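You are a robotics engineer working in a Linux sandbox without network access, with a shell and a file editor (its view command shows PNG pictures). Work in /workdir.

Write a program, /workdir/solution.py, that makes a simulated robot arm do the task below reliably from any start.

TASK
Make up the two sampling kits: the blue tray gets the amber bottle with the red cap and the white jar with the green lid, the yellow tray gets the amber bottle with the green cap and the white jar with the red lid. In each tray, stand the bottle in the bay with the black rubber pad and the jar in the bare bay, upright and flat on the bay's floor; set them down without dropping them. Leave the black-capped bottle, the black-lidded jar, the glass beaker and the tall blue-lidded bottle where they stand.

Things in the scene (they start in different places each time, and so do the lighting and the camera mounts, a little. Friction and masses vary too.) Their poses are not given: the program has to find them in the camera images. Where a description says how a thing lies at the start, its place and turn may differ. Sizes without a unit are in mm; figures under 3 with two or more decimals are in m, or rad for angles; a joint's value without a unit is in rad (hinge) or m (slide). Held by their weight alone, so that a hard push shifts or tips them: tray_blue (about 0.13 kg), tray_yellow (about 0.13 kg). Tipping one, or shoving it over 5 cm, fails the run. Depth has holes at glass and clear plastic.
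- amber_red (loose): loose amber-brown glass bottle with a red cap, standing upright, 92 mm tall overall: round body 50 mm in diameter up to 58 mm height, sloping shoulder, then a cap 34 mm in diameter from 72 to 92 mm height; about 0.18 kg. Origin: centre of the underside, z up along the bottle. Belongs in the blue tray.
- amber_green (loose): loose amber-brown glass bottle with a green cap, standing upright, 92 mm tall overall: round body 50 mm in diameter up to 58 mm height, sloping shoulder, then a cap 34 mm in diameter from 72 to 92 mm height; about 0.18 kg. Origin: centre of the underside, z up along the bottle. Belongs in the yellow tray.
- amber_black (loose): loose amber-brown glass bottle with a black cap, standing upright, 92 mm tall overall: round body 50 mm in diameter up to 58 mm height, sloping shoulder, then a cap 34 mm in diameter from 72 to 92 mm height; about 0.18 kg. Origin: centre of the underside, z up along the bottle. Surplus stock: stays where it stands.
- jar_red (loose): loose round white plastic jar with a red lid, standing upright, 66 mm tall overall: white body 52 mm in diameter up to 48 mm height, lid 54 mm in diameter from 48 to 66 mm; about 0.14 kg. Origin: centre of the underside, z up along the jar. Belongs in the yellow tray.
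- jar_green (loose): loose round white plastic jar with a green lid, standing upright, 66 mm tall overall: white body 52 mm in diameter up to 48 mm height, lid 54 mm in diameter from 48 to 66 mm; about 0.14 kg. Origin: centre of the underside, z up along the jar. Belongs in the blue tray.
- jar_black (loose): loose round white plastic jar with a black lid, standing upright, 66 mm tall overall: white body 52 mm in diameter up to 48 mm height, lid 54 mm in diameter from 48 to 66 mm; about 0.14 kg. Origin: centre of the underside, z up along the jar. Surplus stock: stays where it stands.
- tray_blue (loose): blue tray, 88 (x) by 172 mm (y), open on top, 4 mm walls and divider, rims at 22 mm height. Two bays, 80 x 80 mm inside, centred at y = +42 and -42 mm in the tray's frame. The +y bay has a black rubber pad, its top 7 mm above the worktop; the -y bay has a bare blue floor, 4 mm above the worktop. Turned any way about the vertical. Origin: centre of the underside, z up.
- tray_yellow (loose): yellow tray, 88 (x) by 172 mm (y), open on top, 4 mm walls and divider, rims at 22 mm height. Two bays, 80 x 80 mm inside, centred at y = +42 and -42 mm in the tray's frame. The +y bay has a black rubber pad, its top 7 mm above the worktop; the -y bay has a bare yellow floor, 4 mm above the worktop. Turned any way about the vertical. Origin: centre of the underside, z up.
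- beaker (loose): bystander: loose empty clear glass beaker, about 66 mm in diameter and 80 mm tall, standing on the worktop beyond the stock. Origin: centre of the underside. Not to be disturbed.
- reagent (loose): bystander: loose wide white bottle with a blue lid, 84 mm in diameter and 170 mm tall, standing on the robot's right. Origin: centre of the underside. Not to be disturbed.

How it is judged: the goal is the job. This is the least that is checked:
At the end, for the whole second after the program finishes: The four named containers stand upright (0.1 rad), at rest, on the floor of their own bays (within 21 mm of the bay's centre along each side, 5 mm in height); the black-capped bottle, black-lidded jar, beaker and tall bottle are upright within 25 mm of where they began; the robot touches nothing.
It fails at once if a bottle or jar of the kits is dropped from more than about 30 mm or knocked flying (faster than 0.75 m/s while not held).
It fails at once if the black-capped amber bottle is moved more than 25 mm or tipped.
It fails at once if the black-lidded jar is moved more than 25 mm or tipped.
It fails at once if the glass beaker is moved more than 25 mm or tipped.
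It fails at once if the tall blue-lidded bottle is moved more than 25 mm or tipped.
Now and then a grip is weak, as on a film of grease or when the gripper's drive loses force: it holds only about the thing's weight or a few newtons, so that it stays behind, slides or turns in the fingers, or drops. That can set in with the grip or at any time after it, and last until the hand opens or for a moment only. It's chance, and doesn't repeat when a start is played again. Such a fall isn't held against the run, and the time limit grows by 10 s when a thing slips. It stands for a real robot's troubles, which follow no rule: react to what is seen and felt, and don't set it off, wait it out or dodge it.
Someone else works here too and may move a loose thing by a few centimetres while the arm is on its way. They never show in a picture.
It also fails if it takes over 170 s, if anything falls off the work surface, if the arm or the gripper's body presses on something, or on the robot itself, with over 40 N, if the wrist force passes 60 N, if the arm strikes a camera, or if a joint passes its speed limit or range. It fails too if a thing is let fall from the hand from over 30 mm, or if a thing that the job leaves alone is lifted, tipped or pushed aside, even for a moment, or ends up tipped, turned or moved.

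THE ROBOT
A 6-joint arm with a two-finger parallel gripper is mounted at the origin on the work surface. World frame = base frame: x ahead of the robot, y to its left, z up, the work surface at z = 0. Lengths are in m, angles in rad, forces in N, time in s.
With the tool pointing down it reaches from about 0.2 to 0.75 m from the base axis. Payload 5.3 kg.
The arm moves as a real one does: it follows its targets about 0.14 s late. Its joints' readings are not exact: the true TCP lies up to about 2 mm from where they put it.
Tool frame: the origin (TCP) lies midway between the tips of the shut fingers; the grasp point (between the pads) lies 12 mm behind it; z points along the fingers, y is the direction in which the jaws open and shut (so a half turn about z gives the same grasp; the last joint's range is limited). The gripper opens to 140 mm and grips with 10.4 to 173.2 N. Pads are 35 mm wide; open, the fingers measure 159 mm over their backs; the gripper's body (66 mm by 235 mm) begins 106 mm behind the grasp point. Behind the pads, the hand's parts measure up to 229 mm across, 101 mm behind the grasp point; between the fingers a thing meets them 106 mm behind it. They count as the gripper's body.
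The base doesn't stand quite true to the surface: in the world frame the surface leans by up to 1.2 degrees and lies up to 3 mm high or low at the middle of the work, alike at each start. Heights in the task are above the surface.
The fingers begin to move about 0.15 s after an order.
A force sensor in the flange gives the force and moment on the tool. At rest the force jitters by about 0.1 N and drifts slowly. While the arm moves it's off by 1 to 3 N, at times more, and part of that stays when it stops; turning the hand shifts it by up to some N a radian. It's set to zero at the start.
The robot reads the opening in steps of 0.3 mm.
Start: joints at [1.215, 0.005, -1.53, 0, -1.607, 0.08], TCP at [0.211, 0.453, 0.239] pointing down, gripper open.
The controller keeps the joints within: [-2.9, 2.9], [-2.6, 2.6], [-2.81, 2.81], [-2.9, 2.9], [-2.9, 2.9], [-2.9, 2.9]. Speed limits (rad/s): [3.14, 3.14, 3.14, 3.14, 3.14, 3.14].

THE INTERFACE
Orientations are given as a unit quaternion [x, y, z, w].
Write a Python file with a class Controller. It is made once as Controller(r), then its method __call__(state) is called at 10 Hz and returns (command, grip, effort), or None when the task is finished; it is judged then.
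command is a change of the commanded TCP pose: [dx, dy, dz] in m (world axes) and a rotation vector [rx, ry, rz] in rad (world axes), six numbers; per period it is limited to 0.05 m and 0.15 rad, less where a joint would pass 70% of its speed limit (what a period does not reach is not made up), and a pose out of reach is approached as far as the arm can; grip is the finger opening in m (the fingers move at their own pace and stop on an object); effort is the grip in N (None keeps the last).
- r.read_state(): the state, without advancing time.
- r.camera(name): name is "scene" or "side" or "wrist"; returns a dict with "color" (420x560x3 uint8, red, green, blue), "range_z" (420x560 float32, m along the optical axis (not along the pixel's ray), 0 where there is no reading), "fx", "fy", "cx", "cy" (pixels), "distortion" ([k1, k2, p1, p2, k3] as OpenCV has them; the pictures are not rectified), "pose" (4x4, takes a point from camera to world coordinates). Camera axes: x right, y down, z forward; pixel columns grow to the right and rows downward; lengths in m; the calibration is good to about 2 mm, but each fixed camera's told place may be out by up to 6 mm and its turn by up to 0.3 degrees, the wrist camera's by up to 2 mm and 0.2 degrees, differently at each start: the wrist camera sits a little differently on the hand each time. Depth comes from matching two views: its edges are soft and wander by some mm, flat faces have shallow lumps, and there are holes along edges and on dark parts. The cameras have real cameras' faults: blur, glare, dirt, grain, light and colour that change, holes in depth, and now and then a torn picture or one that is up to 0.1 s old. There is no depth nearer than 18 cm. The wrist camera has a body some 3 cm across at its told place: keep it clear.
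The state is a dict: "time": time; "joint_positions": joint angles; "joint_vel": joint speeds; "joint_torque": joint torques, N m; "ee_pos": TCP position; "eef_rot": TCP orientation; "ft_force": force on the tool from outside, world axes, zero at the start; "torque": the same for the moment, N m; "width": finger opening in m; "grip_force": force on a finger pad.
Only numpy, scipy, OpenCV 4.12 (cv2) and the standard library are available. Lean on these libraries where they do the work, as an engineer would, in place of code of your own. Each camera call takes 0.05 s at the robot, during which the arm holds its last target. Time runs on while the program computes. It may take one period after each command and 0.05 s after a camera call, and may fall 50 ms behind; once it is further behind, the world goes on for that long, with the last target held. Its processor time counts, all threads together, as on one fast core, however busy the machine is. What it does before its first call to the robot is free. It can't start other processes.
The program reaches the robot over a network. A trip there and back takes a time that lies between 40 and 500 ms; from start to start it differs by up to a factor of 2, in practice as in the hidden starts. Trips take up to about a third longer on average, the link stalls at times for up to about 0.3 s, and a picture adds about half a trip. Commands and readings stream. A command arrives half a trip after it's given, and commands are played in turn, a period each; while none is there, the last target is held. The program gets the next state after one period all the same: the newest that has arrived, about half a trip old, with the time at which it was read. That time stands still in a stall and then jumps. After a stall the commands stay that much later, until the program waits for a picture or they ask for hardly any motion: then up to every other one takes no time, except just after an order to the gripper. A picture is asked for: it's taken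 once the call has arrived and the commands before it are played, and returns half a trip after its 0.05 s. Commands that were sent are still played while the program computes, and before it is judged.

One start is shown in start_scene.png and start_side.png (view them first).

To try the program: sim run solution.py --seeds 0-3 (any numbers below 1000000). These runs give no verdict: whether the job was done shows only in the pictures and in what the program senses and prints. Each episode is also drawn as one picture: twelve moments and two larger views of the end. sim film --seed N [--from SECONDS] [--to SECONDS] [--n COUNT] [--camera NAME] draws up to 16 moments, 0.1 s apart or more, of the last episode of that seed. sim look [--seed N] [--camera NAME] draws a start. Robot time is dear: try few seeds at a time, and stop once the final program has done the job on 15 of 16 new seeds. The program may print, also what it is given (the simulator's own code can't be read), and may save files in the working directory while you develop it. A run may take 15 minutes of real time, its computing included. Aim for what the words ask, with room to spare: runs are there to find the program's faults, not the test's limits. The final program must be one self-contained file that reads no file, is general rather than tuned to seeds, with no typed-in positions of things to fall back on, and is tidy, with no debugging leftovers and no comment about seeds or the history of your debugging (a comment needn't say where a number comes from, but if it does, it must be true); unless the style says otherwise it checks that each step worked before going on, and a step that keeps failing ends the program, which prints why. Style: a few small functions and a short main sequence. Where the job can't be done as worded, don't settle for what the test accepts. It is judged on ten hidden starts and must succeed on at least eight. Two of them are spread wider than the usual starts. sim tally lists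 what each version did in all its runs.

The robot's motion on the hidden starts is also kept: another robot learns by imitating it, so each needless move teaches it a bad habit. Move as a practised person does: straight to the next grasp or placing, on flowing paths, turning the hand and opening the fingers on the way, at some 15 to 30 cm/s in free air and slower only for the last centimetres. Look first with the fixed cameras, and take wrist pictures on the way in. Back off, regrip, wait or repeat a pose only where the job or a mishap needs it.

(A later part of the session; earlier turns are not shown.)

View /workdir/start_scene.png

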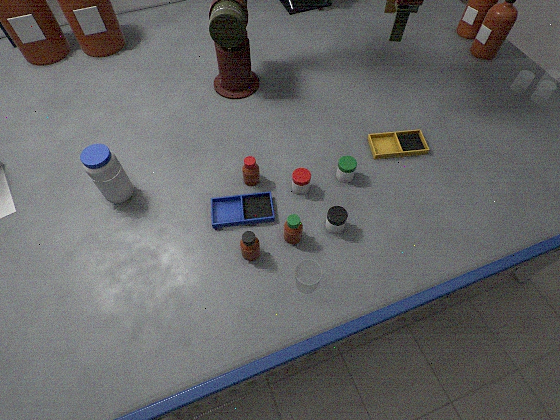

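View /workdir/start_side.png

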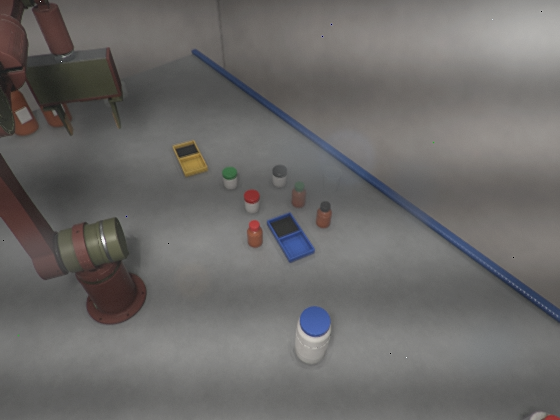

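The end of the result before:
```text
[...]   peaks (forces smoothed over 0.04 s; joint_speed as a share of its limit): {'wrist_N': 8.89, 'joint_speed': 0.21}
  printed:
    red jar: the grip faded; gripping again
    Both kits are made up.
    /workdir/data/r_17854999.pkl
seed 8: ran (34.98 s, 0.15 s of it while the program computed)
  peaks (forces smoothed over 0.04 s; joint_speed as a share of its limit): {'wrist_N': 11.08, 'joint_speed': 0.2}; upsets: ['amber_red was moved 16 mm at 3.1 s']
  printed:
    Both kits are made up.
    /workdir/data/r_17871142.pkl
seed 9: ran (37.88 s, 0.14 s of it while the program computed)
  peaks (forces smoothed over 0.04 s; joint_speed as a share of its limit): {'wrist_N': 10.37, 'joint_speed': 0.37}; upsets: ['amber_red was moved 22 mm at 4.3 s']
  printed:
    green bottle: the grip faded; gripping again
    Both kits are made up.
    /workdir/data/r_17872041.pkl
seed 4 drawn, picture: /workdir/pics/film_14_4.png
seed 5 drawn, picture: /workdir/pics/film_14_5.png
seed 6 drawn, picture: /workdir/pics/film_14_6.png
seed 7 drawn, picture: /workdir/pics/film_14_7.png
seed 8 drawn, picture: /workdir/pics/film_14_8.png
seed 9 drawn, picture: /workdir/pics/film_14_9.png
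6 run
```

```bash
cd /workdir; cat > weak.py <<'E'
import pickle,sys,numpy as np
np.set_printoptions(precision=1,suppress=True,linewidth=160)
for f in sys.argv[1:]:
    log,pics=pickle.load(open(f,'rb'));print(f)
    idx=[i for i,(st,c,t) in enumerate(log) if i and log[i-1][0]['grip_force']>16 and st['grip_force']<16 and log[i-1][1] and log[i-1][1][1]<.05]
    for i in idx:
        for st,c,t in log[i-4:i+22]: print(f"{st['time']:.2f}",st['ee_pos']*1000,t*1000,f"w {st['width']*1000:.1f} g {st['grip_force']:.1f}",st['ft_force'],c and round(c[1],3))
        print()
E
python3 weak.py data/r_17855184.pkl data/r_17854999.pkl data/r_17872041.pkl
```

View /workdir/pics/film_14_7.png

```text
data/r_17855184.pkl
4.86 [476.7   3.2  32.6] [476.5   4.   31.3] w 72.1 g 0.0 [-0.5 -0.6 -0.2] 0.044
4.98 [476.9   3.7  32.1] [476.5   4.   31.3] w 58.0 g 0.0 [-1.  -0.1 -0.2] 0.044
5.08 [476.9   3.9  32. ] [476.5   4.   33.8] w 49.7 g 18.0 [-0.7 -0.7  1.5] 0.044
5.18 [476.9   4.   32. ] [476.5   4.   41.1] w 49.7 g 18.0 [-1.  -0.9  1.9] 0.044
5.27 [476.8   4.2  32. ] [476.5   4.   40.2] w 49.7 g 6.5 [-1.1 -0.7  0.4] 0.044
5.38 [476.8   4.3  32. ] [476.5   4.   37.8] w 50.0 g 5.9 [-1.2 -0.4  0.5] 0.044
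5.47 [476.8   4.3  32. ] [476.5   4.   34.6] w 49.7 g 5.9 [ 0.8 -0.3 -0.1] 0.044
5.58 [473.8   4.   32.9] [476.5   4.   32.2] w 49.7 g 5.9 [-0.7 -1.4 -0.3] 0.044
5.67 [473.9   4.1  34.6] [476.5   4.   31.3] w 49.7 g 5.9 [0.2 0.2 0.1] 0.044
5.78 [474.1   4.1  34.9] [476.5   4.   31.3] w 49.7 g 5.9 [ 0.   0.2 -0. ] 0.072
5.86 [474.1   4.1  34.9] [476.5   4.   31.3] w 49.7 g 5.9 [ 0.1  0.3 -0.1] 0.072
5.98 [476.5   4.3  34.9] [476.5   4.   31.3] w 50.0 g 5.9 [-0.8  0.7 -0.1] 0.072
6.08 [478.2   4.5  34.9] [476.5   4.   31.3] w 50.0 g 5.9 [-0.9  0.4  0.9] 0.072
6.18 [479.1   4.5  34.9] [476.5   4.   31.3] w 62.1 g 0.0 [-0.4  0.3  0.1] 0.044
6.28 [478.6   4.5  34.3] [476.5   4.   31.3] w 70.7 g 0.0 [-0.5  0.6  0.9] 0.044
6.38 [478.    4.4  33.7] [476.5   4.   31.3] w 71.8 g 0.0 [-0.5  0.6 -0.1] 0.044
6.48 [477.5   4.4  33.3] [476.5   4.   31.3] w 72.1 g 0.0 [-0.8 -0.  -0.2] 0.044
6.58 [477.3   4.4  33.1] [476.5   4.   31.3] w 59.7 g 0.0 [-0.9 -0.  -0.4] 0.044
6.68 [477.4   4.4  33. ] [476.5   4.   33.8] w 49.7 g 18.0 [-1.   0.1  2. ] 0.044
6.75 [477.4   4.4  33. ] [476.5   4.   41.1] w 49.7 g 18.0 [-0.9  0.2  1.8] 0.044
6.88 [477.4   4.4  33. ] [476.5   4.   55. ] w 49.7 g 18.0 [-1.   0.2  1.8] 0.044
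6.97 [477.4   4.4  33. ] [476.5   4.   75.2] w 49.7 g 18.0 [-1.1  0.1  1.8] 0.044
7.08 [477.3   4.4  33.1] [476.5   4.   99.2] w 49.7 g 18.0 [ 1.8  0.2 -0.1] 0.044
7.17 [473.    4.   35.5] [477.1   2.2 123.4] w 49.7 g 18.0 [-1.7 -0.8 -4.8] 0.044
7.28 [473.    4.   50.3] [479.5  -5.5 141.4] w 49.7 g 18.0 [ 0.2 -0.6 -3.2] 0.044
7.38 [474.2   4.1  68.4] [484.6 -21.6 150.6] w 49.7 g 18.0 [ 0.2  0.1 -3.5] 0.044

data/r_17854999.pkl
30.03 [694.2 -19.4  29.9] [694. -20.  29.] w 75.9 g 0.0 [ 0.4 -0.4  0.5] 0.048
30.13 [694.3 -19.4  29.7] [694. -20.  29.] w 59.7 g 0.0 [-0.1 -0.2  0.4] 0.048
30.23 [694.4 -19.4  29.7] [694.  -20.   31.4] w 53.5 g 18.0 [-0.2  0.2  1.6] 0.048
30.33 [694.4 -19.4  29.7] [694.  -20.   38.8] w 53.5 g 18.0 [-0.4 -0.2  1.8] 0.048
30.43 [694.4 -19.4  29.7] [694. -20.  38.] w 53.5 g 7.2 [-0.6 -0.   1.2] 0.048
30.53 [694.4 -19.4  29.7] [694.  -20.   35.5] w 53.5 g 6.9 [-0.4  0.2  1.2] 0.048
30.64 [694.  -19.4  29.7] [694.  -20.   32.2] w 53.5 g 6.9 [ 0.6  0.1 -0.2] 0.048
30.73 [691.8 -19.5  30.7] [694.  -20.   29.8] w 53.8 g 6.9 [-0.7  0.1 -0.7] 0.048
30.84 [692.  -19.5  31.5] [694. -20.  29.] w 53.8 g 6.9 [ 0.1 -0.8 -0.8] 0.048
30.93 [692.  -19.5  31.6] [694. -20.  29.] w 53.8 g 6.9 [ 0.1 -0.6 -0.6] 0.076
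31.02 [692.  -19.5  31.6] [694. -20.  29.] w 53.8 g 6.9 [ 0.3 -0.7 -0.6] 0.076
31.13 [693.4 -19.4  31.6] [694. -20.  29.] w 53.8 g 6.9 [ 0.6 -1.   0.1] 0.076
31.23 [694.8 -19.4  31.5] [694. -20.  29.] w 53.8 g 6.9 [ 0.3 -0.9  0.1] 0.076
31.33 [695.7 -19.4  31.6] [694. -20.  29.] w 68.7 g 0.0 [ 0.1 -0.8  0.7] 0.048
31.43 [695.5 -19.4  31.1] [694. -20.  29.] w 75.2 g 0.0 [ 0.2 -0.8  0.3] 0.048
31.52 [695.  -19.4  30.5] [694. -20.  29.] w 75.9 g 0.0 [ 0.3 -1.  -0.3] 0.048
31.62 [694.6 -19.4  30.1] [694. -20.  29.] w 75.9 g 0.0 [ 0.  -1.2  0.5] 0.048
31.73 [694.4 -19.4  29.8] [694. -20.  29.] w 61.8 g 0.0 [ 0.1 -0.8  0.2] 0.048
31.80 [694.4 -19.4  29.8] [694.  -20.   31.4] w 53.5 g 18.0 [-0.  -0.9  0.7] 0.048
31.93 [694.4 -19.4  29.8] [694.  -20.   38.8] w 53.5 g 18.0 [ 0.1 -0.8  0.7] 0.048
32.03 [694.4 -19.4  29.8] [694. -20.  53.] w 53.5 g 18.0 [-0.1 -0.9  0.7] 0.048
32.13 [694.4 -19.4  29.8] [694.  -20.   73.5] w 53.5 g 18.0 [ 0.1 -0.7  1. ] 0.048
32.23 [694.3 -19.4  29.8] [694.  -20.   97.9] w 53.5 g 18.0 [ 2.1 -0.8 -2. ] 0.048
32.33 [691.4 -19.5  35. ] [693.3 -19.2 123.4] w 53.5 g 18.0 [-1.6 -0.6 -4.4] 0.048
32.43 [692.1 -19.5  52.6] [689.  -14.3 143.5] w 53.5 g 18.0 [ 0.  -0.5 -2.3] 0.048
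32.53 [693.4 -19.4  74.4] [678.9  -2.8 154.8] w 53.5 g 18.0 [-0.   1.1 -2.6] 0.048

data/r_17872041.pkl
4.64 [478.3 161.6  32.5] [478.  161.5  31.4] w 72.1 g 0.0 [ 0.  -0.5 -0.1] 0.044
4.75 [478.4 161.6  32.2] [478.  161.5  31.4] w 63.8 g 0.0 [ 0.1 -0.9 -0. ] 0.044
4.85 [478.4 161.6  32.1] [478.  161.5  33.8] w 49.7 g 18.0 [ 0.1 -0.4 -0. ] 0.044
4.96 [478.4 161.6  32.1] [478.  161.5  40.7] w 49.7 g 18.0 [-0.2 -0.8  0.1] 0.044
5.05 [478.4 161.6  32.1] [478.  161.5  39.9] w 49.7 g 6.4 [-0.3 -0.4 -0.4] 0.044
5.12 [478.4 161.6  32.1] [478.  161.5  37.6] w 50.0 g 5.1 [-0.2 -0.5 -0.4] 0.044
5.27 [478.4 161.6  32.1] [478.  161.5  34.5] w 50.0 g 5.0 [-0.3 -0.3 -0.4] 0.044
5.37 [478.4 161.6  32.1] [478.  161.5  32.2] w 50.0 g 5.0 [ 1.9  0.2 -0.9] 0.044
5.46 [475.8 160.5  32.7] [478.  161.5  31.4] w 50.0 g 5.0 [ 0.2 -1.2 -1.2] 0.044
5.56 [475.6 160.4  33.9] [478.  161.5  31.4] w 50.0 g 5.0 [-0.4 -0.8 -1.1] 0.072
5.63 [475.9 160.5  34.3] [478.  161.5  31.4] w 50.0 g 5.0 [-1.   0.1 -0.7] 0.072
5.76 [475.9 160.5  34.3] [478.  161.5  31.4] w 50.0 g 5.0 [-0.7  0.2 -0.8] 0.072
5.88 [477.6 161.3  34.2] [478.  161.5  31.4] w 50.0 g 5.0 [-1.2  0.1 -1.5] 0.072
5.94 [478.8 161.8  34.3] [478.  161.5  31.4] w 50.0 g 5.0 [-0.8  0.  -1.3] 0.072
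6.07 [479.6 162.6  34.2] [478.  161.5  31.4] w 62.1 g 0.0 [-0.5  0.2 -0.9] 0.044
6.14 [479.9 162.7  34.2] [478.  161.5  31.4] w 70.0 g 0.0 [-0.5  0.1 -0.5] 0.044
6.28 [479.4 162.5  33.6] [478.  161.5  31.4] w 71.8 g 0.0 [-0.1 -0.7 -1.2] 0.044
6.38 [478.9 162.3  33.1] [478.  161.5  31.4] w 72.1 g 0.0 [-0.3 -0.8 -1.3] 0.044
6.47 [478.6 162.2  32.8] [478.  161.5  31.4] w 72.1 g 0.0 [ 0.1 -0.7 -1. ] 0.044
6.57 [478.4 162.1  32.6] [478.  161.5  31.4] w 59.7 g 0.0 [-0.1 -0.3 -1.1] 0.044
6.67 [478.5 162.1  32.6] [478.  161.5  33.8] w 49.7 g 18.0 [-0.1 -0.2  0.6] 0.044
6.76 [478.5 162.1  32.6] [478.  161.5  40.7] w 49.7 g 18.0 [ 0.3 -0.4  0.4] 0.044
6.88 [478.5 162.1  32.6] [478.  161.5  53.9] w 49.7 g 18.0 [ 0.2 -0.3  0.4] 0.044
6.97 [478.5 162.1  32.6] [478.  161.5  72.7] w 49.7 g 18.0 [ 0.  -0.4  0.5] 0.044
7.06 [478.5 162.1  32.6] [479.3 162.9  93.5] w 49.7 g 18.0 [ 0.2 -0.7  0.4] 0.044
7.15 [478.5 162.1  32.6] [484.7 168.6 110.4] w 49.7 g 18.0 [ 0.1 -0.6  0.3] 0.044
```

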